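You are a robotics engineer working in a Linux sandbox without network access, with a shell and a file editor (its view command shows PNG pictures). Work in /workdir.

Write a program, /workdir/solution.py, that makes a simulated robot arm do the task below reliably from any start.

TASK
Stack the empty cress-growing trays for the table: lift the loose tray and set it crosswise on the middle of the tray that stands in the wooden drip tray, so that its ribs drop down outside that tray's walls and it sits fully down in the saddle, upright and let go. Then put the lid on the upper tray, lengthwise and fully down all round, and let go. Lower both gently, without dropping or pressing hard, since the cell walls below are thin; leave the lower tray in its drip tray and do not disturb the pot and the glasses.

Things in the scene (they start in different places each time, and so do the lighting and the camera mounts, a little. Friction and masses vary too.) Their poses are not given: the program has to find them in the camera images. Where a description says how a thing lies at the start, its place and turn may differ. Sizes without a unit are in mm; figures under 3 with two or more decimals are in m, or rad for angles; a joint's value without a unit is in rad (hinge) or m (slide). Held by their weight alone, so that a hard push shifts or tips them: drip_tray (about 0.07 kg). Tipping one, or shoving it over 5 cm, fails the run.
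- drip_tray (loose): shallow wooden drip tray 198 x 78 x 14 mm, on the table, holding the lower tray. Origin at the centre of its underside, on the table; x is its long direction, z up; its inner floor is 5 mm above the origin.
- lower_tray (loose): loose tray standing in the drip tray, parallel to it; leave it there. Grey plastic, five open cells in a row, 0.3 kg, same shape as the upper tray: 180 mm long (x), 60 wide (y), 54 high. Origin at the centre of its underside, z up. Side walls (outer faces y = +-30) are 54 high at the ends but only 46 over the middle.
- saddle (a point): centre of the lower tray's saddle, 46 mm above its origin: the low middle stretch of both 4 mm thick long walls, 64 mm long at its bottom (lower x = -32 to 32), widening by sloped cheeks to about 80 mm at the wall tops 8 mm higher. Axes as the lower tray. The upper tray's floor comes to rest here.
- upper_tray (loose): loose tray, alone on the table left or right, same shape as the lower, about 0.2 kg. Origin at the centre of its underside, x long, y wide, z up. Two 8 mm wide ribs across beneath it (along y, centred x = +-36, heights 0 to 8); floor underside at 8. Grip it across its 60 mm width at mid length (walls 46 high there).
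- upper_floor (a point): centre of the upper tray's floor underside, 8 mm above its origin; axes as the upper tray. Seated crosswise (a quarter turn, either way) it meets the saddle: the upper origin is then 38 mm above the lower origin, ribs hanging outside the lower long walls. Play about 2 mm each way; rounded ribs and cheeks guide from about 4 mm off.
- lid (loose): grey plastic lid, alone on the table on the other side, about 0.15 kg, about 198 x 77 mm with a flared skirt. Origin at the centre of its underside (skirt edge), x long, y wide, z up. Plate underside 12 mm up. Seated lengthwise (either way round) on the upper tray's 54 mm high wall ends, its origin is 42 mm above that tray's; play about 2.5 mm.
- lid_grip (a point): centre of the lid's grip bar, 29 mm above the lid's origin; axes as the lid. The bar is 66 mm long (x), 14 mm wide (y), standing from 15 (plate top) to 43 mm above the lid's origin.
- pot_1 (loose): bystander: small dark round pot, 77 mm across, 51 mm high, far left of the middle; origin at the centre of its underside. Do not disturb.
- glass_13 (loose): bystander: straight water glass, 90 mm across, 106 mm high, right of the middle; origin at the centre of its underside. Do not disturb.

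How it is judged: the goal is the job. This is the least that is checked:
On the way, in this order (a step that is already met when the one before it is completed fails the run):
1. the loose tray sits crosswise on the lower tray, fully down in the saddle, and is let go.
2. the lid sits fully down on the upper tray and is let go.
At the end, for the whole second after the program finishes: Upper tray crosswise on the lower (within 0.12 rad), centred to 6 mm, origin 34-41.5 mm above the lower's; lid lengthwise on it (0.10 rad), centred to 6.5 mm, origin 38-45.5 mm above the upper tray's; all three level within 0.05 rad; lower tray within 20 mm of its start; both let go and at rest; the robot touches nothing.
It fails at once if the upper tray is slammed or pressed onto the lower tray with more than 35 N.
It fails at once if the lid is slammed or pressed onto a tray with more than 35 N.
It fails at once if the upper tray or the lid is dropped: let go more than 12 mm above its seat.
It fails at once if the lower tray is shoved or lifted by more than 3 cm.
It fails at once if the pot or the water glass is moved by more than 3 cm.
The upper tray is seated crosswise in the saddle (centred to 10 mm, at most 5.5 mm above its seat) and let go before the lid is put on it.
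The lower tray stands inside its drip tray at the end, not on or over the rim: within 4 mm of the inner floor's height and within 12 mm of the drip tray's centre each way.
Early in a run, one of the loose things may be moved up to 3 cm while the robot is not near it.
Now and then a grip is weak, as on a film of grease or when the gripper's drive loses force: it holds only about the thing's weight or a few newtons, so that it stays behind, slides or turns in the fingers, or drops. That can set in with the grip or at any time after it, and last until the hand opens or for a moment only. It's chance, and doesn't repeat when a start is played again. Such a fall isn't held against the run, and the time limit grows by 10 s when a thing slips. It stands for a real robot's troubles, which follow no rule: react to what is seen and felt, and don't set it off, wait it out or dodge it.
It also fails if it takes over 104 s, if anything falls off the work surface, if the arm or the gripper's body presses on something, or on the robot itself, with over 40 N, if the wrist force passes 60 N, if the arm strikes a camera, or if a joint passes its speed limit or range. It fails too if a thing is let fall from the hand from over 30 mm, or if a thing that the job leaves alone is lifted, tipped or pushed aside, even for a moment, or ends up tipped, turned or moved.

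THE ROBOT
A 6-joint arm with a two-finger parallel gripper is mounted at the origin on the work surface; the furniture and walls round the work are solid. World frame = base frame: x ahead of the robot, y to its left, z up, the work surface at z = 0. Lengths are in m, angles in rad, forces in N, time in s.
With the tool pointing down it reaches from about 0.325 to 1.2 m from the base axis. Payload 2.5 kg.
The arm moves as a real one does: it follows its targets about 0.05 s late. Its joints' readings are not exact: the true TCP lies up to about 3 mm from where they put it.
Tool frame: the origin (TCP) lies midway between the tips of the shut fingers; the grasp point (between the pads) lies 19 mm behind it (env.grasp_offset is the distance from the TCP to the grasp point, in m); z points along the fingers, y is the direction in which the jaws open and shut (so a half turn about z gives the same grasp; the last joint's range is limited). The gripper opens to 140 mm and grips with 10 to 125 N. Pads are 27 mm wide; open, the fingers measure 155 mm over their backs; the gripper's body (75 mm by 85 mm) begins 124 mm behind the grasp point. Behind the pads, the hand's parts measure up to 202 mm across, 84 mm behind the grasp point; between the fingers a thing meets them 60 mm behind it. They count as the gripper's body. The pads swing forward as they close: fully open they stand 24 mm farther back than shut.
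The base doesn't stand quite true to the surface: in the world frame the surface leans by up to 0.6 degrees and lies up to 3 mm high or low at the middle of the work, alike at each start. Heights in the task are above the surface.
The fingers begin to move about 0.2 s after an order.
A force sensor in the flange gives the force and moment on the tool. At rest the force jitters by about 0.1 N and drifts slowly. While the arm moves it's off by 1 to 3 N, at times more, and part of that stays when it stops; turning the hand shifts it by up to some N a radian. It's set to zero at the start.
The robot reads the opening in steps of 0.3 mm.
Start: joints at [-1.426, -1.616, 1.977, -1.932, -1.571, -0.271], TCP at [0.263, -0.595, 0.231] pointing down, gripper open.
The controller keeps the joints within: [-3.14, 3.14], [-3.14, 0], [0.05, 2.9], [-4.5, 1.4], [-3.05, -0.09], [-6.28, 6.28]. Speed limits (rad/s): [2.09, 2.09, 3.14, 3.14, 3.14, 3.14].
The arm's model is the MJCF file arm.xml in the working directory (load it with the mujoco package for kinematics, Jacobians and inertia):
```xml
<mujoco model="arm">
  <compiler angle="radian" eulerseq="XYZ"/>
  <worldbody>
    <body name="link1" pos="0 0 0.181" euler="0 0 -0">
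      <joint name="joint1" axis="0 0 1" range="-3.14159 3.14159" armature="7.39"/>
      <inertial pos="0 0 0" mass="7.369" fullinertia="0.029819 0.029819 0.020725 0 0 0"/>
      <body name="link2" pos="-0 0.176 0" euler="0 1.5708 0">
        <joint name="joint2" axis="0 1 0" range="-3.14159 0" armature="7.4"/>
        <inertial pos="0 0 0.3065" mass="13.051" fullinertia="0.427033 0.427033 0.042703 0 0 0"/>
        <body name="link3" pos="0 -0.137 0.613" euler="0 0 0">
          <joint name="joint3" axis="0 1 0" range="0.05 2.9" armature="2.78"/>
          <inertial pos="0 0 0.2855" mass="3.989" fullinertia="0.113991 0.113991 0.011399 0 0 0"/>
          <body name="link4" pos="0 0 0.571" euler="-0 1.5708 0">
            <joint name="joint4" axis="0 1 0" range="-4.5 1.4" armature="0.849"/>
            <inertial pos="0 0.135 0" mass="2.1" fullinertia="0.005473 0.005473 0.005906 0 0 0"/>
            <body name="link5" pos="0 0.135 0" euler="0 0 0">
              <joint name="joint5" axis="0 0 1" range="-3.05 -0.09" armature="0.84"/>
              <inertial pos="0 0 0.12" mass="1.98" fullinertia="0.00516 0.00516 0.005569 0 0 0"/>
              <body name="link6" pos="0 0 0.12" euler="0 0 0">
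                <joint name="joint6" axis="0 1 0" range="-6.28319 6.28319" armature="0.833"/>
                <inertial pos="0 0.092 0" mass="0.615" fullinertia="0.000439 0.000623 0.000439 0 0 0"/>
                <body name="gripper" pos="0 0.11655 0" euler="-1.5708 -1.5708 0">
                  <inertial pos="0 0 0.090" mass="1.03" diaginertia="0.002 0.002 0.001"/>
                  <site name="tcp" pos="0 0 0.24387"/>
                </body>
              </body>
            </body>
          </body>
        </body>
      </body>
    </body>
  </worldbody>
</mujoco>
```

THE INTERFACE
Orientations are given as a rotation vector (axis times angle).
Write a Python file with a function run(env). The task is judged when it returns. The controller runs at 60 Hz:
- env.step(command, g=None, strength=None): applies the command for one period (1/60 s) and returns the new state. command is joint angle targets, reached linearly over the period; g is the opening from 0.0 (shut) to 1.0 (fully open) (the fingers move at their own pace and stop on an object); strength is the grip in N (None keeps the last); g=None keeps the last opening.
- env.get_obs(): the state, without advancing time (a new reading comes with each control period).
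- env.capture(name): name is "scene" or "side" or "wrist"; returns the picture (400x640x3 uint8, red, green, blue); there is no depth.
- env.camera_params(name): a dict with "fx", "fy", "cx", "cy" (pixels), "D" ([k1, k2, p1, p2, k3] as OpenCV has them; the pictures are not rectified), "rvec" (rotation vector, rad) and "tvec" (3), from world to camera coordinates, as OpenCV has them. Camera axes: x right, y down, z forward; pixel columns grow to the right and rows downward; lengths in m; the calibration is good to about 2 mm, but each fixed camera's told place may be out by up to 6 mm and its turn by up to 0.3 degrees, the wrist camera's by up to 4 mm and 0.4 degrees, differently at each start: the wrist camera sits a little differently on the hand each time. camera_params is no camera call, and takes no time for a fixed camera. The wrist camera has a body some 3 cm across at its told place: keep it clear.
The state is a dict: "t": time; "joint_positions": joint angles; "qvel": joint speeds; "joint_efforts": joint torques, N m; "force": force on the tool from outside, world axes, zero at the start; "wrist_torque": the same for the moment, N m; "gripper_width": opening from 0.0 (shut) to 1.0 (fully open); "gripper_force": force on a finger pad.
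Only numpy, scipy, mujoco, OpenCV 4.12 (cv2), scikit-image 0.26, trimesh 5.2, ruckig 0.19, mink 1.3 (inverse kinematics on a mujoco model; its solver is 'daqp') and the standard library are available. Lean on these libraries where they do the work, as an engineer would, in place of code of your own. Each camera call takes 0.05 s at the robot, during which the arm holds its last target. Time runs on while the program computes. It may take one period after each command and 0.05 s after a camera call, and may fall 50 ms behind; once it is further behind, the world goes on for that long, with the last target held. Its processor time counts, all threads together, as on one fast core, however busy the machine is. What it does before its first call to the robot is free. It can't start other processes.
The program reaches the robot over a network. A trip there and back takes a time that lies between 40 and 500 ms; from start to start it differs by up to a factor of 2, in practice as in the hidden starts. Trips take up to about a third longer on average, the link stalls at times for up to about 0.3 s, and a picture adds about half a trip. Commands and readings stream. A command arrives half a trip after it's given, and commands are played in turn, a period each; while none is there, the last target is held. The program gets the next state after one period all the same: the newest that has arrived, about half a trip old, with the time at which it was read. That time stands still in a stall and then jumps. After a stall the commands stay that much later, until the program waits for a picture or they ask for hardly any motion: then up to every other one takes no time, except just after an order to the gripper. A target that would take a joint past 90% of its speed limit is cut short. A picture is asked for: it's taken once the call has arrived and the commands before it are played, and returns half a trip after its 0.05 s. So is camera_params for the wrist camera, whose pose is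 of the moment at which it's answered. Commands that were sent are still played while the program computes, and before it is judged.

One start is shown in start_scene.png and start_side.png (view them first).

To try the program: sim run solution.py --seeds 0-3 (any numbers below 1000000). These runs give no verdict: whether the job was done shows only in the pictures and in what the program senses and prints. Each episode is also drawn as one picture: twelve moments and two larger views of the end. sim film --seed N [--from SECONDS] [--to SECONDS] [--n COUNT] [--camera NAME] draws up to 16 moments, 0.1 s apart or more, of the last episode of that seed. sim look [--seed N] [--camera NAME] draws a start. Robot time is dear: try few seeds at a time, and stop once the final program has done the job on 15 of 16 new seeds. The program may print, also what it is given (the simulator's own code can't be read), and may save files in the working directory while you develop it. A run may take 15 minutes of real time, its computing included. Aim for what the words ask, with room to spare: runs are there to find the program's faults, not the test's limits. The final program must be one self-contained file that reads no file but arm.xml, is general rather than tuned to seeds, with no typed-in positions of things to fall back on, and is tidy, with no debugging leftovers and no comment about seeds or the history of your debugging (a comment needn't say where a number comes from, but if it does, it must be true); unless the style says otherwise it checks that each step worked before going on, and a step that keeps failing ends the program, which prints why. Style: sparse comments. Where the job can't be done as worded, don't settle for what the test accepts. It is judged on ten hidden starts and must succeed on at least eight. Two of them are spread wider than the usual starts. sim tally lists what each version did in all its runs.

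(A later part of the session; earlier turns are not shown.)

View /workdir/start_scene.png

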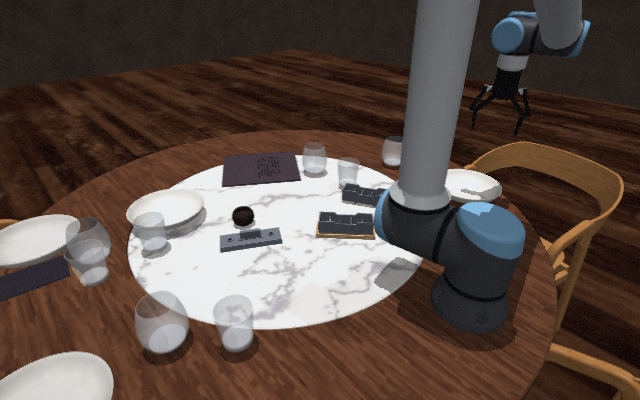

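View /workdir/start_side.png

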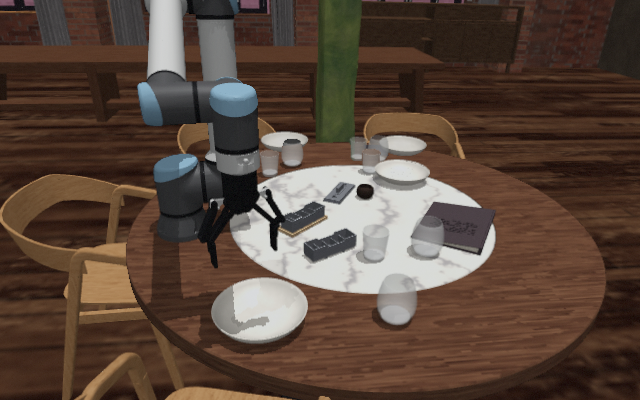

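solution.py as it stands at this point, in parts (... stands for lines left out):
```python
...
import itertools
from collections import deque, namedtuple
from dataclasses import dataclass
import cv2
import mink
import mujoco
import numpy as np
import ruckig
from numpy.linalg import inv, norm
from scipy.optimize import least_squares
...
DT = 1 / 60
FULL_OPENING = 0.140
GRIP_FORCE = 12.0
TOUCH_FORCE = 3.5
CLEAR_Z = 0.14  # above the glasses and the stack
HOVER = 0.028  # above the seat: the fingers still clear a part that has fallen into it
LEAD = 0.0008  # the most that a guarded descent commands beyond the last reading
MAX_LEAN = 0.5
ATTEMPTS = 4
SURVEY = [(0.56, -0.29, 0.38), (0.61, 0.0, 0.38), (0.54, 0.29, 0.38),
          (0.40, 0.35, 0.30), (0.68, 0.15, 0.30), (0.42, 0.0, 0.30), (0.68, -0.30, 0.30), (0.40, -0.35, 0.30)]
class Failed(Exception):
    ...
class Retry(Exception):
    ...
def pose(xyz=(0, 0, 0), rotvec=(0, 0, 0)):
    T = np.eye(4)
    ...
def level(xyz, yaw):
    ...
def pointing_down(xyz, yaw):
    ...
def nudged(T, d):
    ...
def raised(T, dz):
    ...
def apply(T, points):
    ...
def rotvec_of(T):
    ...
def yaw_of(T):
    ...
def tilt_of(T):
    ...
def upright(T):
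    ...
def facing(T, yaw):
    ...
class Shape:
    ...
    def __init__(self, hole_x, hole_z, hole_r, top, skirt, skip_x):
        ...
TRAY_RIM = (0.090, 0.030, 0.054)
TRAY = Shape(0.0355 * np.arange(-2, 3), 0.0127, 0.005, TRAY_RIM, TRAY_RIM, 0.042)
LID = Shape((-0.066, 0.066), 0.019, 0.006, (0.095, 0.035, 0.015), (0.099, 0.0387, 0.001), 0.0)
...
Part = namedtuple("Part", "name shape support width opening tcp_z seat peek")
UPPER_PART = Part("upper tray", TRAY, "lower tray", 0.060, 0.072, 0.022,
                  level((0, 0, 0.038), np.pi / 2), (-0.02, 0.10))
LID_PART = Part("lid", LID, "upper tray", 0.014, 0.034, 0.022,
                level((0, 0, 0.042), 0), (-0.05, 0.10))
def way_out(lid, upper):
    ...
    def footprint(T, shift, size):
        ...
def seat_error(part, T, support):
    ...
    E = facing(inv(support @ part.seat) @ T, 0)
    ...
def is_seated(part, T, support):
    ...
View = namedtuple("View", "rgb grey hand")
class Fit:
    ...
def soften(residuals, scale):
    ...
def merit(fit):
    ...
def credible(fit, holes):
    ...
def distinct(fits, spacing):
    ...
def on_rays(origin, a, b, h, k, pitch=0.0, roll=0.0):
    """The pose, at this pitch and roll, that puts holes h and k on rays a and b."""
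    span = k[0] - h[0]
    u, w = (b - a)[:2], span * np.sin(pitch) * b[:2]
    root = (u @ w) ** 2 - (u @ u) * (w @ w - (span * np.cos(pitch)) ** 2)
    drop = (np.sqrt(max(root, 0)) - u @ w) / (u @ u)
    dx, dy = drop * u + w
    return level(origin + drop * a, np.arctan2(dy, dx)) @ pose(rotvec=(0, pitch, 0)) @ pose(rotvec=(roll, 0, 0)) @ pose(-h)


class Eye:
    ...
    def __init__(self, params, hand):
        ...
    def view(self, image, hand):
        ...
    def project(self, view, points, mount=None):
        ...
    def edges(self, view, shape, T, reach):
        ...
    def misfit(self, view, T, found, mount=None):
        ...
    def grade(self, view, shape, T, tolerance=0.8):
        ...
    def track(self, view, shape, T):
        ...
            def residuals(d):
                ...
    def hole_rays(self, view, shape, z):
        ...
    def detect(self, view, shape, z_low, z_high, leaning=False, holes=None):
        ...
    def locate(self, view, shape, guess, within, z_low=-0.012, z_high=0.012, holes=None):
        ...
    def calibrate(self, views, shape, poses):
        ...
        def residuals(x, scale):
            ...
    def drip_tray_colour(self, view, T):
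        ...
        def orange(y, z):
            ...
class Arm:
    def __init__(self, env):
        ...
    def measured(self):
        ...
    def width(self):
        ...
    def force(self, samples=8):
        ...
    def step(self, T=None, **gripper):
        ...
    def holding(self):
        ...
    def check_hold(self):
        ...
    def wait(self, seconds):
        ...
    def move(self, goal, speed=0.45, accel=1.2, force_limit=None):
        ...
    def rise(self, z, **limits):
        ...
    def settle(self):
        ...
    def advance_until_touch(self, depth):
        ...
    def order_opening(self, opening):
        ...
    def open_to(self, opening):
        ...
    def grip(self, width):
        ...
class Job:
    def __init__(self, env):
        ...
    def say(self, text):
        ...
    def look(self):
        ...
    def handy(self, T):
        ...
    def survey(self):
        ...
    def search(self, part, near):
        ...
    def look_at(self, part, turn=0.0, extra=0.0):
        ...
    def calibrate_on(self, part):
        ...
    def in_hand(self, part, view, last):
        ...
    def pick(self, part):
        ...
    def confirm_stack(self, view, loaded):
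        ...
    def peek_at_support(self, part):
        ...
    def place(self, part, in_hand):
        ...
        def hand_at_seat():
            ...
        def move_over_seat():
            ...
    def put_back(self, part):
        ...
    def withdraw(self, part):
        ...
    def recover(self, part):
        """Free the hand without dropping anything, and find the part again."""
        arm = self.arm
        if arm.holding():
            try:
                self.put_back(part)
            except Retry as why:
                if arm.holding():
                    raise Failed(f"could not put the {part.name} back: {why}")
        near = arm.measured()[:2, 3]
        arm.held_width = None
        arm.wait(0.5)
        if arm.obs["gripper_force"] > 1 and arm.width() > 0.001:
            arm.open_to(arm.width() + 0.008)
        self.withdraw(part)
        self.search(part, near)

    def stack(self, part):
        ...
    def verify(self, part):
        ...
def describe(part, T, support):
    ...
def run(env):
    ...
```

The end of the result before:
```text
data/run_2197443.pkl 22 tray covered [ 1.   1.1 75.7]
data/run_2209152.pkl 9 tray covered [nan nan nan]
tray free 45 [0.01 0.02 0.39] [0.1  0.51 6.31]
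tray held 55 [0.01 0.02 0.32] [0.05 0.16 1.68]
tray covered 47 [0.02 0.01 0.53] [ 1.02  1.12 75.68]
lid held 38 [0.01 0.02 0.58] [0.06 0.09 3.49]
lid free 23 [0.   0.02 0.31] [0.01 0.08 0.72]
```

```bash
cd /workdir; sed -n '1,45p;80,135p;385,640p' solution.py; awk 'length>120{print FILENAME": "FNR}' solution.py
```

```text
"""Stack the loose cress tray crosswise on the lower one, then put the lid on it.

Parts are found with the wrist camera: their dark holes give a first guess, and an edge
model gives the pose. A held part is measured in the hand and lowered under force guard.
"""
import itertools
from collections import deque, namedtuple
from dataclasses import dataclass

import cv2
import mink
import mujoco
import numpy as np
import ruckig
from numpy.linalg import inv, norm
from scipy.optimize import least_squares

cv2.setNumThreads(1)

DT = 1 / 60
FULL_OPENING = 0.140
GRIP_FORCE = 12.0
TOUCH_FORCE = 3.5
CLEAR_Z = 0.14  # above the glasses and the stack
HOVER = 0.028  # above the seat: the fingers still clear a part that has fallen into it
LEAD = 0.0008  # the most that a guarded descent commands beyond the last reading
MAX_LEAN = 0.5
ATTEMPTS = 4
SURVEY = [(0.56, -0.29, 0.38), (0.61, 0.0, 0.38), (0.54, 0.29, 0.38),
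          (0.40, 0.35, 0.30), (0.68, 0.15, 0.30), (0.42, 0.0, 0.30), (0.68, -0.30, 0.30), (0.40, -0.35, 0.30)]


class Failed(Exception):
    """The job cannot go on."""


class Retry(Exception):
    """This attempt went wrong, but another may work."""


# ---------------------------------------------------------------- poses (4 x 4 matrices)

def pose(xyz=(0, 0, 0), rotvec=(0, 0, 0)):
    T = np.eye(4)
    T[:3, :3] = cv2.Rodrigues(np.array(rotvec, float))[0]


def upright(T):
    """The pose made level, unless it really leans."""
    return level(T[:3, 3], yaw_of(T)) if tilt_of(T) < 0.04 else T


def facing(T, yaw):
    """Of a symmetric part's two poses, half a turn apart, the one nearer to this yaw."""
    return T if np.cos(yaw_of(T) - yaw) >= 0 else T @ level((0, 0, 0), np.pi)


# ---------------------------------------------------------------- parts

class Shape:
    """Edge samples of a part: the rims of its dark holes, and its outline at the top and at the skirt."""

    def __init__(self, hole_x, hole_z, hole_r, top, skirt, skip_x):
        self.holes = np.array([(x, 0, hole_z) for x in hole_x])
        self.hole_r = hole_r
        a = np.linspace(0, 2 * np.pi, 16, endpoint=False)
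        ring = np.c_[np.cos(a), np.sin(a), 0 * a]
        rows = [(h + hole_r * n, h + hole_r * n, n, True) for h in self.holes for n in ring]
        for s in (-1, 1):
            side = [((s, v, 1), (s, 0, 0)) for v in np.linspace(-0.8, 0.8, 10)]
            side += [((u, s, 1), (0, s, 0)) for u in np.linspace(-0.9, 0.9, 28) if abs(u) * top[0] > skip_x]
            rows += [(np.multiply(p, top), np.multiply(p, skirt), n, False) for p, n in side]
        self.top, self.skirt, normals, self.on_hole = (np.array(c) for c in zip(*rows))
        self.tangents = np.cross((0, 0, 1), normals)


TRAY_RIM = (0.090, 0.030, 0.054)
TRAY = Shape(0.0355 * np.arange(-2, 3), 0.0127, 0.005, TRAY_RIM, TRAY_RIM, 0.042)
LID = Shape((-0.066, 0.066), 0.019, 0.006, (0.095, 0.035, 0.015), (0.099, 0.0387, 0.001), 0.0)

# tcp_z: height of the TCP in the part when gripping; seat: its pose on the support;
# peek: place of the hand (tool x, y) for seeing the support.
Part = namedtuple("Part", "name shape support width opening tcp_z seat peek")
UPPER_PART = Part("upper tray", TRAY, "lower tray", 0.060, 0.072, 0.022,
                  level((0, 0, 0.038), np.pi / 2), (-0.02, 0.10))
LID_PART = Part("lid", LID, "upper tray", 0.014, 0.034, 0.022,
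                level((0, 0, 0.042), 0), (-0.05, 0.10))


def way_out(lid, upper):
    """The least sideways shift that takes the lid from under the ends of the stacked upper tray."""
    def footprint(T, shift, size):
        return tuple(1000 * (T[:2, 3] + shift)), size, np.degrees(yaw_of(T))

    if lid[2, 3] < upper[2, 3] - 0.02:
        for distance, angle in itertools.product(np.arange(0, 0.08, 0.005), np.arange(16) * np.pi / 8):
            shift = distance * np.array([np.cos(angle), np.sin(angle)])
            if not cv2.rotatedRectangleIntersection(footprint(lid, shift, (198, 78)), footprint(upper, 0, (190, 70)))[0]:
                return (*shift, 0)
    return 0, 0, 0

        state.max_acceleration = [min(accel / distance, 4.0 / angle)]
        state.max_jerk = [8 * state.max_acceleration[0]]
        trouble, moving = None, True
        while moving:
            moving = otg.update(state, out) == ruckig.Result.Working
            out.pass_to_input(state)
            s = out.new_position[0]
            self.step(pose(s * shift) @ start @ pose(rotvec=s * turn))
            try:
                self.check_hold()
                if force_limit and norm(self.force(2) - bias) > force_limit:
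                    raise Retry("the hand met something")
            except Retry as why:
                trouble = trouble or why
                state.control_interface = ruckig.ControlInterface.Velocity
        if trouble:
            raise trouble

    def rise(self, z, **limits):
        if self.target[2, 3] < z:
            self.move(raised(self.target, z - self.target[2, 3]), **limits)

    def settle(self):
        """Wait until the readings have caught up with the commands."""
        for _ in range(90):
            self.step()
            if np.abs(self.obs["joint_positions"] - self.q).max() < 3e-4:
                break
        self.wait(0.15)

    def advance_until_touch(self, depth):
        """Go along the fingers, never more than LEAD ahead of the readings: a late one cannot mean a hard push."""
        self.settle()
        start, bias, origin = self.target, self.force(), self.measured()[:3, 3]
        sent, deadline = 0.0, self.obs["t"] + 15
        while self.obs["t"] < deadline:
            self.check_hold()
            reached = (self.measured()[:3, 3] - origin) @ start[:3, 2]
            if (bias - self.force(2)) @ start[:3, 2] > TOUCH_FORCE:
                self.move(start @ pose((0, 0, reached)))
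                return True
            if reached > depth - 1e-4:
                break
            sent = max(sent, min(depth, reached + LEAD, sent + 0.005 * DT))
            self.step(start @ pose((0, 0, sent)))
        return False

    def order_opening(self, opening):
        self.held_width = None
        self.step(g=opening / FULL_OPENING)

    def open_to(self, opening):
        self.order_opening(opening)
        for _ in range(150):
            if abs(self.width() - opening) < 0.0015:
                return
            self.step()
        raise Retry("the fingers did not reach their opening")

    def grip(self, width):
        self.step(g=0.0, strength=GRIP_FORCE)
        widths = deque(maxlen=12)
        for _ in range(120):
            self.step()
            widths.append(self.width())
            if len(widths) == widths.maxlen and widths[0] < width + 0.004 and np.ptp(widths) < 0.0005:
                break
        if abs(self.width() - width) > 0.004:
            raise Retry(f"the fingers closed to {1000 * self.width():.0f} mm")
        self.held_width = width


# ---------------------------------------------------------------- the job

class Job:
    def __init__(self, env):
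        self.env = env
        self.arm = Arm(env)
        self.eye = Eye(env.camera_params("wrist"), self.arm.target)
        self.calibrated = False
        self.grasp = None
        self.poses = {}

    def say(self, text):
        print(f"{self.arm.obs['t']:5.1f} s  {text}")

    def look(self):
        self.arm.wait(0.25)
        view = self.eye.view(self.env.capture("wrist"), self.arm.target)
        self.arm.step()
        self.arm.check_hold()
        return view

    def handy(self, T):
        return facing(T, np.clip(yaw_of(self.arm.target), -1.3, 1.3))

    def survey(self):
        trays, lids, colour = [], [], {}
        for i, spot in enumerate(SURVEY):
            self.arm.move(pointing_down(spot, 0))
            view = self.look()
            lids += self.eye.detect(view, LID, -0.025, 0.025)
            for fit in self.eye.detect(view, TRAY, -0.025, 0.03):
                trays.append(fit)
                colour[fit] = self.eye.drip_tray_colour(view, fit.pose)
            pair = sorted(distinct(trays, 0.16)[:2], key=colour.get)
            if i >= 2 and lids and len(pair) == 2:
                found = {"upper tray": pair[0], "lower tray": pair[1], "lid": max(lids, key=merit)}
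                self.poses = {name: level(f.pose[:3, 3], yaw_of(f.pose)) for name, f in found.items()}
                return
        raise Failed("could not find both trays and the lid")

    def search(self, part, near):
        """Find a part that has fallen or moved, looking first around the given place."""
        lower = self.poses["lower tray"]
        for spot, turn in [((*near, 0.24), 0), ((*near, 0.32), np.pi / 2)] + [(spot, 0) for spot in SURVEY]:
            self.arm.move(pointing_down(spot, yaw_of(self.handy(level(spot, yaw_of(self.arm.target) + turn)))))
            view = self.look()
            for fit in self.eye.detect(view, part.shape, -0.015, 0.115, leaning=True):
                offset = inv(lower) @ fit.pose
                is_lower = part.shape is TRAY and abs(offset[0, 0]) > 0.95 and abs(offset[2, 3]) < 0.015 and (
                    np.abs(offset[:2, 3]) < (0.12, 0.04)).all()
                if not is_lower and fit.outline > 0.55 and fit.holes > 0.7 * len(part.shape.holes):
                    self.poses[part.name] = fit.pose
                    return
        raise Failed(f"the {part.name} is not to be seen upright anywhere")

    def look_at(self, part, turn=0.0, extra=0.0):
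        """Measure a resting part from above, clear of everything."""
        T = self.poses[part.name] = self.handy(self.poses[part.name])
        height = (max(CLEAR_Z - T[2, 3], 0.09) + extra) / T[2, 2]
        self.arm.move(upright(T) @ pointing_down((0, 0, height), turn))
        view = self.look()
        T = self.eye.locate(view, part.shape, T, 0.06, -0.02, 0.02)
        if T is None:
            raise Retry("it is not where it was")
        self.poses[part.name] = T
        return view, T

    def calibrate_on(self, part):
        T = self.handy(self.poses[part.name])
        turn = np.copysign(np.pi / 2, yaw_of(self.arm.target) - yaw_of(T))
        (high, A), (low, B) = self.look_at(part, turn, 0.07), self.look_at(part)
        T = self.eye.calibrate([high, low], part.shape, [facing(A, yaw_of(B)), B])
        if T is None:
            raise Retry("two views of it disagree")
        self.poses[part.name], self.calibrated = T, True

    def in_hand(self, part, view, last):
        T = self.eye.locate(view, part.shape, view.hand @ last, 0.02, -0.025, 0.012)
        if T is None or tilt_of(inv(view.hand) @ T) > 0.25:
            raise Retry("it turned in the fingers")
        return inv(view.hand) @ T

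    def pick(self, part):
        """Grip the part and lift it clear; gives its pose in the hand."""
        arm = self.arm
        if self.calibrated:
            self.look_at(part)
        else:
            self.calibrate_on(part)
        T = upright(self.poses[part.name])
        if tilt_of(T) > MAX_LEAN + 0.05:
            raise Failed(f"the {part.name} leans too far to be gripped")
        grasp = self.grasp = T @ pointing_down((0, 0, part.tcp_z), 0)
        arm.order_opening(part.opening)
        arm.move(grasp @ pose((0, 0, (arm.target[2, 3] - grasp[2, 3]) / grasp[2, 2])))
        arm.open_to(part.opening)
        arm.move(grasp @ pose((0, 0, -0.03)), speed=0.15, accel=0.6, force_limit=12)
        if T[2, 3] < 0.015 and tilt_of(T) < 0.04:
            arm.move(grasp, speed=0.04, accel=0.3, force_limit=10)
        elif arm.advance_until_touch(0.03) and norm((arm.target - grasp)[:3, 3]) > 0.015:
            raise Retry("something is in the fingers' way")
        arm.grip(part.width)
        nominal = inv(arm.target) @ T
        arm.move(raised(arm.target, 0.010), speed=0.04, accel=0.3)
        in_hand = self.in_hand(part, self.look(), nominal)
        if in_hand[2, 3] - nominal[2, 3] > 0.003 or tilt_of(inv(nominal) @ in_hand) > 0.1:
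            raise Retry("it slid in the fingers")
        if part is LID_PART:
            arm.move(pose(way_out(T, self.poses["upper tray"])) @ arm.target, speed=0.04, force_limit=10)
        arm.rise(CLEAR_Z + part.tcp_z + 0.09 * tilt_of(T), speed=0.2, accel=0.7)
        return in_hand

    def confirm_stack(self, view, loaded):
        """Update the lower tray's pose from its end cells, which show on both sides of what is above it."""
        last = self.poses["lower tray"]
        T = self.eye.locate(view, TRAY, last, 0.015, holes=1.6)
        if T is None or tilt_of(T) > 0.04:
            return False
        self.poses["lower tray"] = T
        if loaded:
            self.poses["upper tray"] = T @ inv(last) @ self.poses["upper tray"]
        return True

    def peek_at_support(self, part):
        """Carry the held part aside to see the whole of its support."""
        above, last = self.arm.target, self.poses[part.support]
        for side in (1, -1):
            self.arm.move(above @ pose((part.peek[0], side * part.peek[1], 0)), speed=0.25, accel=0.6)
            T = self.eye.locate(self.look(), TRAY, last, 0.06)
            if T is not None:
                self.poses["lower tray"] = T @ inv(last) @ self.poses["lower tray"]
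                self.poses[part.support] = T
                return
        raise Retry(f"the {part.support} is not where it was")

    def place(self, part, in_hand):
        """Carry the held part to its support, seat it and let go."""
        arm, loaded = self.arm, part is LID_PART
        yaw = yaw_of(self.handy(self.poses[part.support] @ part.seat))

        def hand_at_seat():
            return facing(self.poses[part.support] @ part.seat, yaw) @ inv(in_hand)

        def move_over_seat():
            goal = hand_at_seat()
            arm.move(raised(goal, arm.target[2, 3] - goal[2, 3]), speed=0.25, accel=0.6)

        move_over_seat()
        view = self.look()
        in_hand = self.in_hand(part, view, in_hand)
        if not self.confirm_stack(view, loaded):
            self.peek_at_support(part)
            move_over_seat()
            in_hand = self.in_hand(part, self.look(), in_hand)
        for _ in range(3):
            arm.move(raised(hand_at_seat(), HOVER), speed=0.08, accel=0.3, force_limit=10)
            view = self.look()
            in_hand = self.in_hand(part, view, in_hand)
            self.confirm_stack(view, loaded)
            arm.move(raised(hand_at_seat(), HOVER), speed=0.03, accel=0.3)
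            touched = arm.advance_until_touch(HOVER + 0.004)
            view = self.look()
            in_hand = self.in_hand(part, view, in_hand)
            T, support = view.hand @ in_hand, self.poses[part.support]
            self.say(f"{part.name} {'touched down' if touched else 'lowered'}: {describe(part, T, support)}")
            if is_seated(part, T, support):
                arm.open_to(part.opening)
                self.poses[part.name] = T
                return
            arm.move(raised(arm.target, 0.01), speed=0.03, accel=0.3)
        raise Retry("it would not go into its seat")

    def put_back(self, part):
        """Set the held part down where it was taken from."""
        arm, grasp = self.arm, self.grasp
        if norm((arm.target - grasp)[:2, 3]) > 0.01:
            arm.rise(CLEAR_Z + part.tcp_z + 0.03, speed=0.15, accel=0.6)
            arm.move(raised(grasp, arm.target[2, 3] - grasp[2, 3]), speed=0.25, accel=0.6)
        height = min(0.025, arm.target[2, 3] - grasp[2, 3])
        arm.move(grasp @ pose((0, 0, -height)), speed=0.06, accel=0.3, force_limit=10)
        arm.advance_until_touch(height + 0.002)
        arm.open_to(part.opening)

    def withdraw(self, part):
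solution.py: 132
solution.py: 188
```

```bash
cd /workdir; python - <<'E'
s=open('solution.py').read()
s=s.replace('''    if lid[2, 3] < upper[2, 3] - 0.02:
''','''    overhang = footprint(upper, 0, (190, 70))
    if lid[2, 3] < upper[2, 3] - 0.02:
''').replace("footprint(lid, shift, (198, 78)), footprint(upper, 0, (190, 70)))","footprint(lid, shift, (198, 78)), overhang)")
s=s.replace('''    return level(origin + drop * a, np.arctan2(dy, dx)) @ pose(rotvec=(0, pitch, 0)) @ pose(rotvec=(roll, 0, 0)) @ pose(-h)''','''    lean = pose(rotvec=(0, pitch, 0)) @ pose(rotvec=(roll, 0, 0))
    return level(origin + drop * a, np.arctan2(dy, dx)) @ lean @ pose(-h)''')
s=s.replace("SURVEY = [","# Viewpoints of the hand that cover the work area; those after the third are used only if needed.\nSURVEY = [")
s=s.replace('''            arm.open_to(arm.width() + 0.008)''','''            arm.open_to(min(arm.width() + 0.008, FULL_OPENING))''')
open('solution.py','w').write(s)
E
python -c "
from solution import *
print(way_out(level((.5,.16,0),1.57),level((.5,0,.043),1.57)),way_out(level((.5,.3,0),1.57),level((.5,0,.043),1.57)))"
sim run solution.py --seeds 1000-1007
```

```text
(np.float64(2.1431318985078684e-18), np.float64(0.035), 0) (np.float64(0.0), np.float64(0.0), 0)
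seed 1000: ran (53.96 s, 1.7 s of it while the program computed)
  peaks (forces smoothed over 0.04 s; joint_speed as a share of its limit): {'wrist_N': 11.12, 'joint_speed': 0.47}
  printed:
     28.1 s  upper tray touched down: 0.1 mm aside, +0.2 mm high, turn 0.001, tilt 0.003
     30.6 s  upper tray let go, seated: 0.2 mm aside, +0.1 mm high, turn 0.000, tilt 0.005
     49.7 s  lid touched down: 0.1 mm aside, -0.9 mm high, turn 0.000, tilt 0.007
     52.3 s  lid let go, seated: 0.4 mm aside, -0.6 mm high, turn 0.001, tilt 0.005
     52.3 s  done
seed 1001: ran (55.18 s, 1.18 s of it while the program computed)
  peaks (forces smoothed over 0.04 s; joint_speed as a share of its limit): {'wrist_N': 10.61, 'joint_speed': 0.54}
  printed:
     28.2 s  upper tray touched down: 0.0 mm aside, +0.5 mm high, turn 0.000, tilt 0.001
     30.9 s  upper tray let go, seated: 0.2 mm aside, +0.6 mm high, turn 0.001, tilt 0.006
     50.9 s  lid touched down: 0.3 mm aside, -1.2 mm high, turn 0.000, tilt 0.005
     53.7 s  lid let go, seated: 0.2 mm aside, -1.2 mm high, turn 0.000, tilt 0.002
     53.7 s  done
seed 1002: ran (54.81 s, 1.51 s of it while the program computed)
  peaks (forces smoothed over 0.04 s; joint_speed as a share of its limit): {'wrist_N': 9.79, 'joint_speed': 0.67}
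  printed:
     27.6 s  upper tray touched down: 0.1 mm aside, +0.5 mm high, turn 0.000, tilt 0.002
     30.1 s  upper tray let go, seated: 0.3 mm aside, +0.1 mm high, turn 0.001, tilt 0.008
     50.5 s  lid touched down: 0.1 mm aside, -0.3 mm high, turn 0.001, tilt 0.005
     53.3 s  lid let go, seated: 0.6 mm aside, -0.4 mm high, turn 0.002, tilt 0.007
     53.3 s  done
seed 1003: ran (54.87 s, 1.24 s of it while the program computed)
  peaks (forces smoothed over 0.04 s; joint_speed as a share of its limit): {'wrist_N': 10.54, 'joint_speed': 0.58}
  printed:
     28.2 s  upper tray touched down: 0.3 mm aside, +0.6 mm high, turn 0.000, tilt 0.001
     31.2 s  upper tray let go, seated: 0.4 mm aside, +0.6 mm high, turn 0.000, tilt 0.008
     50.7 s  lid touched down: 0.2 mm aside, -1.1 mm high, turn 0.000, tilt 0.003
     53.4 s  lid let go, seated: 0.3 mm aside, -1.4 mm high, turn 0.001, tilt 0.004
     53.4 s  done
seed 1004: ran (53.28 s, 1.71 s of it while the program computed)
  peaks (forces smoothed over 0.04 s; joint_speed as a share of its limit): {'wrist_N': 11.26, 'joint_speed': 0.56}
  printed:
     27.2 s  upper tray touched down: 0.1 mm aside, +0.1 mm high, turn 0.000, tilt 0.002
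     29.7 s  upper tray let go, seated: 0.3 mm aside, -0.2 mm high, turn 0.002, tilt 0.007
     49.1 s  lid touched down: 0.3 mm aside, -0.6 mm high, turn 0.000, tilt 0.005
     51.8 s  lid let go, seated: 0.3 mm aside, -0.5 mm high, turn 0.002, tilt 0.008
     51.8 s  done
seed 1005: ran (56.13 s, 1.34 s of it while the program computed)
  peaks (forces smoothed over 0.04 s; joint_speed as a share of its limit): {'wrist_N': 11.63, 'joint_speed': 0.48}
  printed:
     29.2 s  upper tray touched down: 0.1 mm aside, +0.5 mm high, turn 0.000, tilt 0.003
     31.9 s  upper tray let go, seated: 0.4 mm aside, +0.8 mm high, turn 0.003, tilt 0.000
     51.9 s  lid touched down: 0.2 mm aside, -1.1 mm high, turn 0.000, tilt 0.002
     54.7 s  lid let go, seated: 0.2 mm aside, -1.0 mm high, turn 0.000, tilt 0.005
     54.7 s  done
seed 1006: ran (55.43 s, 2.01 s of it while the program computed)
  peaks (forces smoothed over 0.04 s; joint_speed as a share of its limit): {'wrist_N': 11.93, 'joint_speed': 0.48}
  printed:
     28.1 s  upper tray touched down: 0.1 mm aside, +0.4 mm high, turn 0.000, tilt 0.001
     30.7 s  upper tray let go, seated: 0.0 mm aside, +0.2 mm high, turn 0.002, tilt 0.008
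     51.2 s  lid touched down: 0.1 mm aside, -0.7 mm high, turn 0.001, tilt 0.005
     53.9 s  lid let go, seated: 0.3 mm aside, -0.2 mm high, turn 0.002, tilt 0.008
     53.9 s  done
seed 1007: ran (53.98 s, 1.54 s of it while the program computed)
  peaks (forces smoothed over 0.04 s; joint_speed as a share of its limit): {'wrist_N': 10.15, 'joint_speed': 0.47}
  printed:
     27.8 s  upper tray touched down: 0.3 mm aside, +0.3 mm high, turn 0.000, tilt 0.001
     30.6 s  upper tray let go, seated: 0.3 mm aside, +0.4 mm high, turn 0.002, tilt 0.009
     49.8 s  lid touched down: 0.2 mm aside, -0.8 mm high, turn 0.001, tilt 0.004
     52.5 s  lid let go, seated: 0.3 mm aside, -0.5 mm high, turn 0.001, tilt 0.005
     52.5 s  done
seed 1000 drawn, picture: /workdir/pics/film_26_1000.png
seed 1001 drawn, picture: /workdir/pics/film_26_1001.png
seed 1002 drawn, picture: /workdir/pics/film_26_1002.png
seed 1003 drawn, picture: /workdir/pics/film_26_1003.png
seed 1004 drawn, picture: /workdir/pics/film_26_1004.png
seed 1005 drawn, picture: /workdir/pics/film_26_1005.png
seed 1006 drawn, picture: /workdir/pics/film_26_1006.png
seed 1007 drawn, picture: /workdir/pics/film_26_1007.png
8 run
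```

```bash
cd /workdir; sim run solution.py --seeds 1008-1015 | grep -v -e drawn -e 'touched down'; python -c "
import cv2,numpy as np,glob
f=[sorted(glob.glob('pics/film_*_%d.png'%s))[-1] for s in range(1000,1016)]
ims=[cv2.putText(cv2.resize(cv2.imread(x)[675:],None,fx=.5,fy=.5,interpolation=cv2.INTER_AREA),x[-8:-4],(5,30),0,.6,(0,0,255),2) for x in f]
ims+=[ims[0]*0]*2
cv2.imwrite('pics/b.png',np.vstack([np.hstack(ims[i:i+3]) for i in range(0,18,3)]))"
```

View /workdir/pics/b.png

```text
seed 1008: ran (52.78 s, 1.39 s of it while the program computed)
  peaks (forces smoothed over 0.04 s; joint_speed as a share of its limit): {'wrist_N': 9.39, 'joint_speed': 0.56}
  printed:
     29.7 s  upper tray let go, seated: 0.2 mm aside, +0.0 mm high, turn 0.002, tilt 0.007
     51.3 s  lid let go, seated: 0.0 mm aside, -0.5 mm high, turn 0.000, tilt 0.013
     51.3 s  done
seed 1009: ran (54.65 s, 1.3 s of it while the program computed)
  peaks (forces smoothed over 0.04 s; joint_speed as a share of its limit): {'wrist_N': 9.51, 'joint_speed': 0.64}
  printed:
     30.8 s  upper tray let go, seated: 0.3 mm aside, +0.1 mm high, turn 0.002, tilt 0.004
     53.2 s  lid let go, seated: 0.1 mm aside, +0.2 mm high, turn 0.002, tilt 0.007
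     53.2 s  done
seed 1010: ran (57.35 s, 1.45 s of it while the program computed)
  peaks (forces smoothed over 0.04 s; joint_speed as a share of its limit): {'wrist_N': 9.03, 'joint_speed': 0.5}
  printed:
     32.0 s  upper tray let go, seated: 0.3 mm aside, +0.4 mm high, turn 0.001, tilt 0.008
     55.8 s  lid let go, seated: 0.2 mm aside, -0.4 mm high, turn 0.001, tilt 0.011
     55.8 s  done
seed 1011: ran (88.9 s, 2.93 s of it while the program computed)
  peaks (forces smoothed over 0.04 s; joint_speed as a share of its limit): {'wrist_N': 10.23, 'joint_speed': 0.47}
  printed:
     14.1 s  upper tray: it slid in the fingers
     29.1 s  upper tray: it slid in the fingers
     61.6 s  upper tray let go, seated: 0.1 mm aside, +0.1 mm high, turn 0.002, tilt 0.011
     87.4 s  lid let go, seated: 0.1 mm aside, -0.4 mm high, turn 0.002, tilt 0.009
     87.4 s  done
seed 1012: ran (56.39 s, 1.81 s of it while the program computed)
  peaks (forces smoothed over 0.04 s; joint_speed as a share of its limit): {'wrist_N': 10.52, 'joint_speed': 0.47}
  printed:
     31.7 s  upper tray let go, seated: 0.2 mm aside, +0.4 mm high, turn 0.002, tilt 0.002
     54.9 s  lid let go, seated: 0.3 mm aside, -0.9 mm high, turn 0.001, tilt 0.001
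     54.9 s  done
seed 1013: ran (54.95 s, 2.08 s of it while the program computed)
  peaks (forces smoothed over 0.04 s; joint_speed as a share of its limit): {'wrist_N': 12.13, 'joint_speed': 0.57}
  printed:
     30.8 s  upper tray let go, seated: 0.3 mm aside, +0.5 mm high, turn 0.000, tilt 0.005
     53.5 s  lid let go, seated: 0.3 mm aside, -1.2 mm high, turn 0.001, tilt 0.002
     53.5 s  done
seed 1014: ran (52.91 s, 1.52 s of it while the program computed)
  peaks (forces smoothed over 0.04 s; joint_speed as a share of its limit): {'wrist_N': 10.48, 'joint_speed': 0.48}
  printed:
     29.6 s  upper tray let go, seated: 0.5 mm aside, +0.3 mm high, turn 0.001, tilt 0.006
     51.4 s  lid let go, seated: 0.1 mm aside, -0.9 mm high, turn 0.001, tilt 0.009
     51.4 s  done
seed 1015: ran (51.88 s, 1.56 s of it while the program computed)
  peaks (forces smoothed over 0.04 s; joint_speed as a share of its limit): {'wrist_N': 8.67, 'joint_speed': 0.61}
  printed:
     29.4 s  upper tray let go, seated: 0.3 mm aside, +0.3 mm high, turn 0.005, tilt 0.005
     50.5 s  lid let go, seated: 0.2 mm aside, -0.4 mm high, turn 0.001, tilt 0.005
     50.5 s  done
8 run
```

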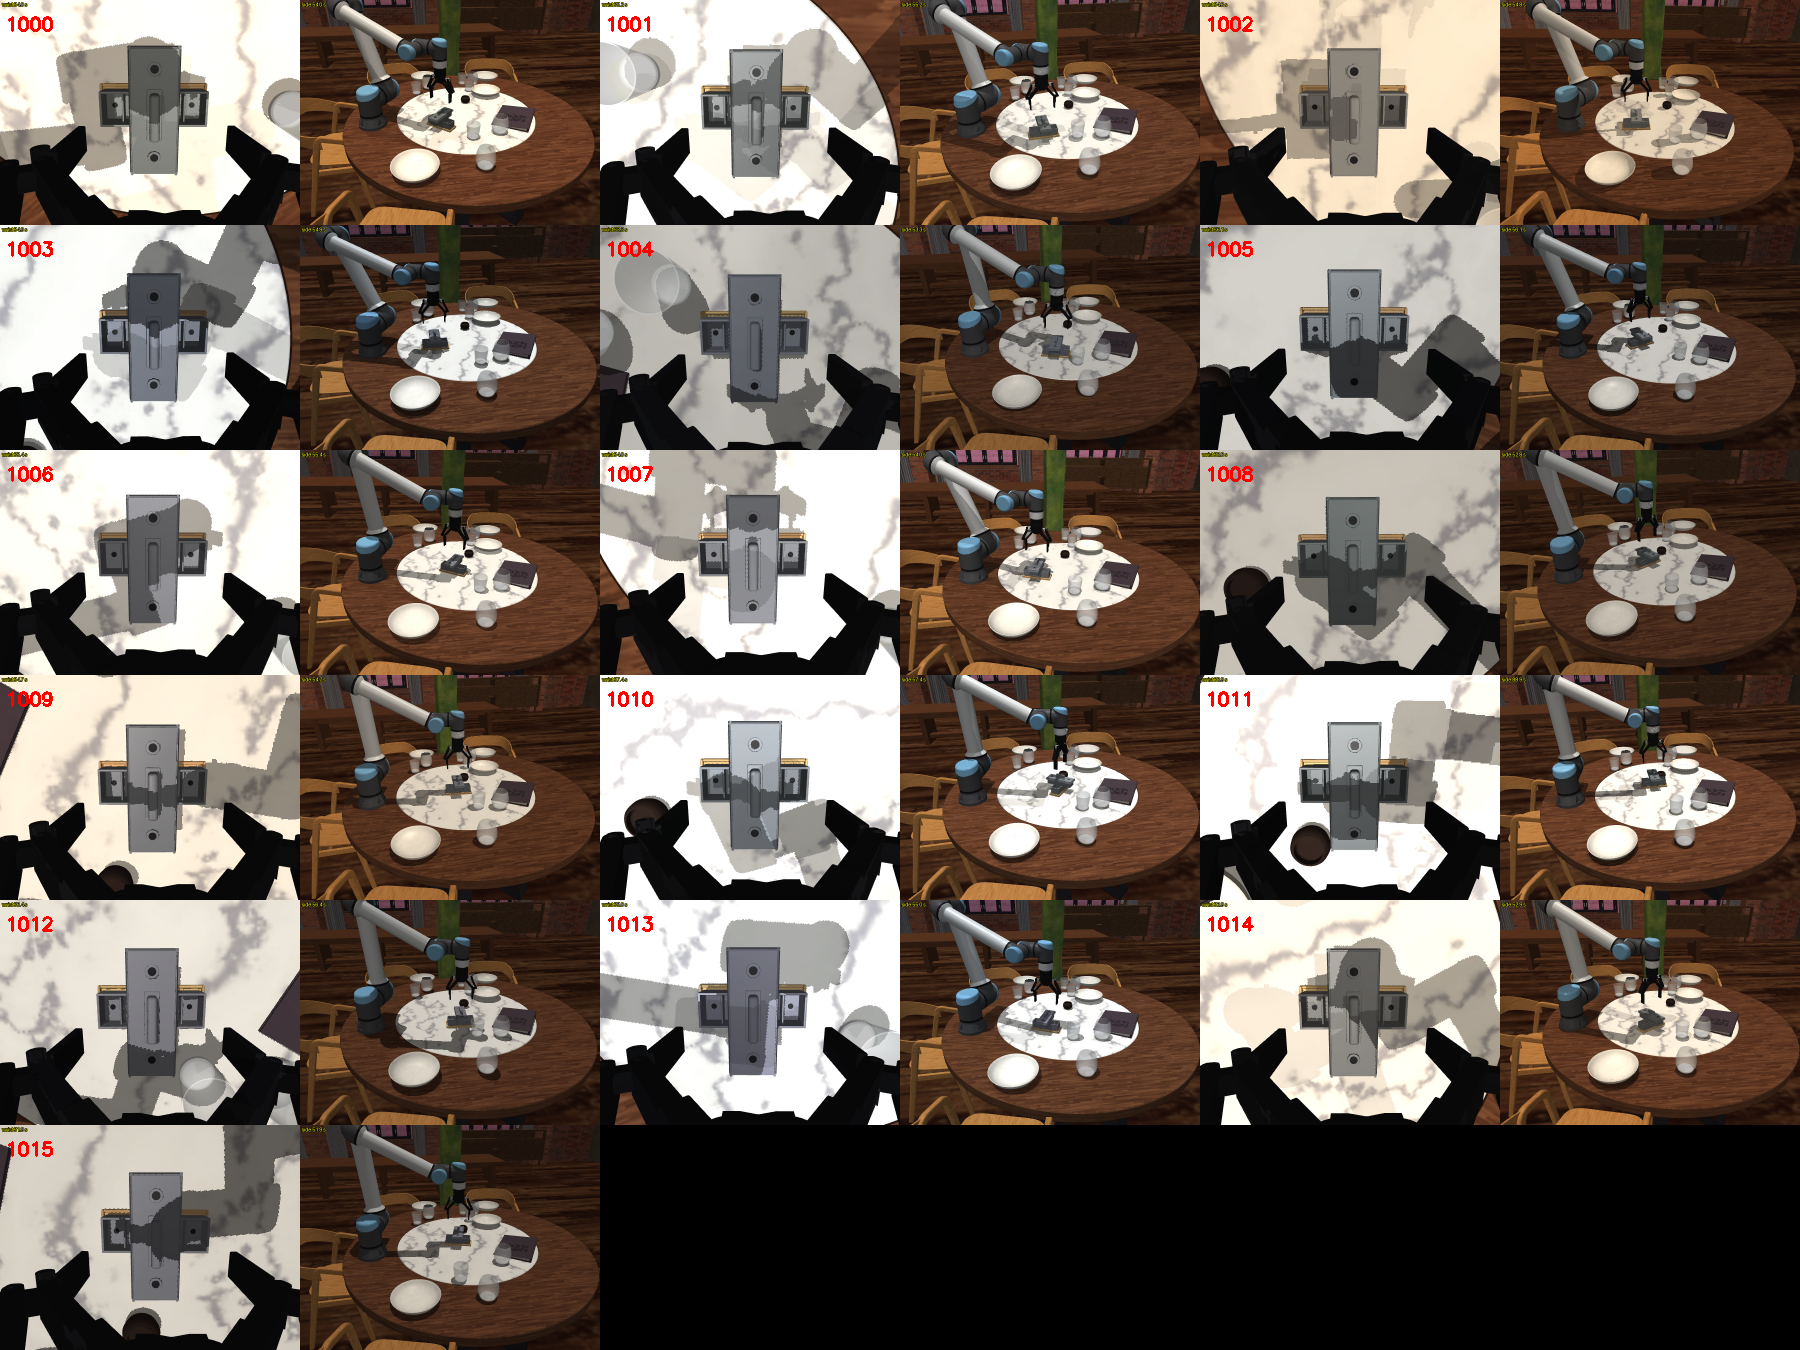

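```bash
cd /workdir; sim film --seed 1011 --from 12.5 --to 45.5 --n 12 --camera wrist; sim tally solution.py | tail -8
```

```text
picture: /workdir/pics/part_0_1011.png
version 8, dev/inj.py: 1 runs, on seeds 202; peak wrist force 4 N, highest fall 40 mm, largest shift of a thing to be left alone 1 mm
version 9, dev/inj.py: 1 runs, on seeds 203; peak wrist force 62 N, highest fall 35 mm, largest shift of a thing to be left alone 1 mm
version 10, dev/inj.py: 1 runs, on seeds 201; peak wrist force 9 N, highest fall 67 mm, largest shift of a thing to be left alone 7 mm
version 11, dev/inj.py: 1 runs, on seeds 202; peak wrist force 5 N, highest fall 65 mm, largest shift of a thing to be left alone 5 mm
version 12, dev/inj.py: 1 runs, on seeds 203; peak wrist force 9 N, highest fall 42 mm, largest shift of a thing to be left alone 0 mm
version 13, dev/inj.py: 1 runs, on seeds 204; peak wrist force 11 N, highest fall 95 mm, largest shift of a thing to be left alone 0 mm
version 14, dev/inj.py: 1 runs, on seeds 205; peak wrist force 10 N, highest fall 107 mm, largest shift of a thing to be left alone 0 mm
version 15, solution.py as it stands: 16 runs, on seeds 1000-1015; peak wrist force 12 N, highest fall 0 mm, largest shift of a thing to be left alone 0 mm
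```

View /workdir/pics/part_0_1011.png

```bash
cd /workdir; sim tally | cut -c1-200; grep -n -i -E "seed|debug|pickle|open\(" solution.py; rm -rf __pycache__
```

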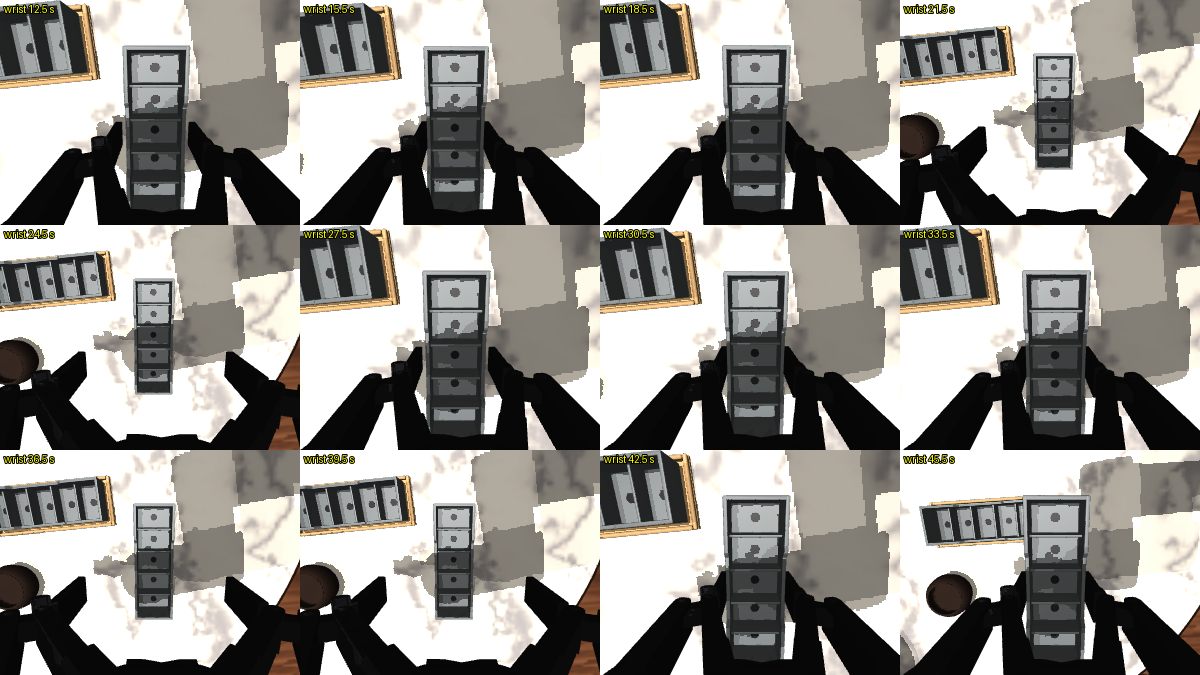

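```text
versions 1-3: 3 runs
version 4, dev/rec.py: 5 runs, on seeds 106,117,127-128,131; peak wrist force 43 N, highest fall 0 mm, largest shift of a thing to be left alone 0 mm
version 5, dev/rec.py: 1 runs, on seeds 106; peak wrist force 11 N, highest fall 0 mm, largest shift of a thing to be left alone 0 mm
version 6, dev/inj.py: 1 runs, on seeds 200; peak wrist force 18 N, highest fall 0 mm, largest shift of a thing to be left alone 0 mm
version 7, dev/inj.py: 1 runs, on seeds 201; peak wrist force 7 N, highest fall 68 mm, largest shift of a thing to be left alone 8 mm
version 8, dev/inj.py: 1 runs, on seeds 202; peak wrist force 4 N, highest fall 40 mm, largest shift of a thing to be left alone 1 mm
version 9, dev/inj.py: 1 runs, on seeds 203; peak wrist force 62 N, highest fall 35 mm, largest shift of a thing to be left alone 1 mm
version 10, dev/inj.py: 1 runs, on seeds 201; peak wrist force 9 N, highest fall 67 mm, largest shift of a thing to be left alone 7 mm
version 11, dev/inj.py: 1 runs, on seeds 202; peak wrist force 5 N, highest fall 65 mm, largest shift of a thing to be left alone 5 mm
version 12, dev/inj.py: 1 runs, on seeds 203; peak wrist force 9 N, highest fall 42 mm, largest shift of a thing to be left alone 0 mm
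version 13, dev/inj.py: 1 runs, on seeds 204; peak wrist force 11 N, highest fall 95 mm, largest shift of a thing to be left alone 0 mm
version 14, dev/inj.py: 1 runs, on seeds 205; peak wrist force 10 N, highest fall 107 mm, largest shift of a thing to be left alone 0 mm
version 15, solution.py as it stands: 16 runs, on seeds 1000-1015; peak wrist force 12 N, highest fall 0 mm, largest shift of a thing to be left alone 0 mm
```

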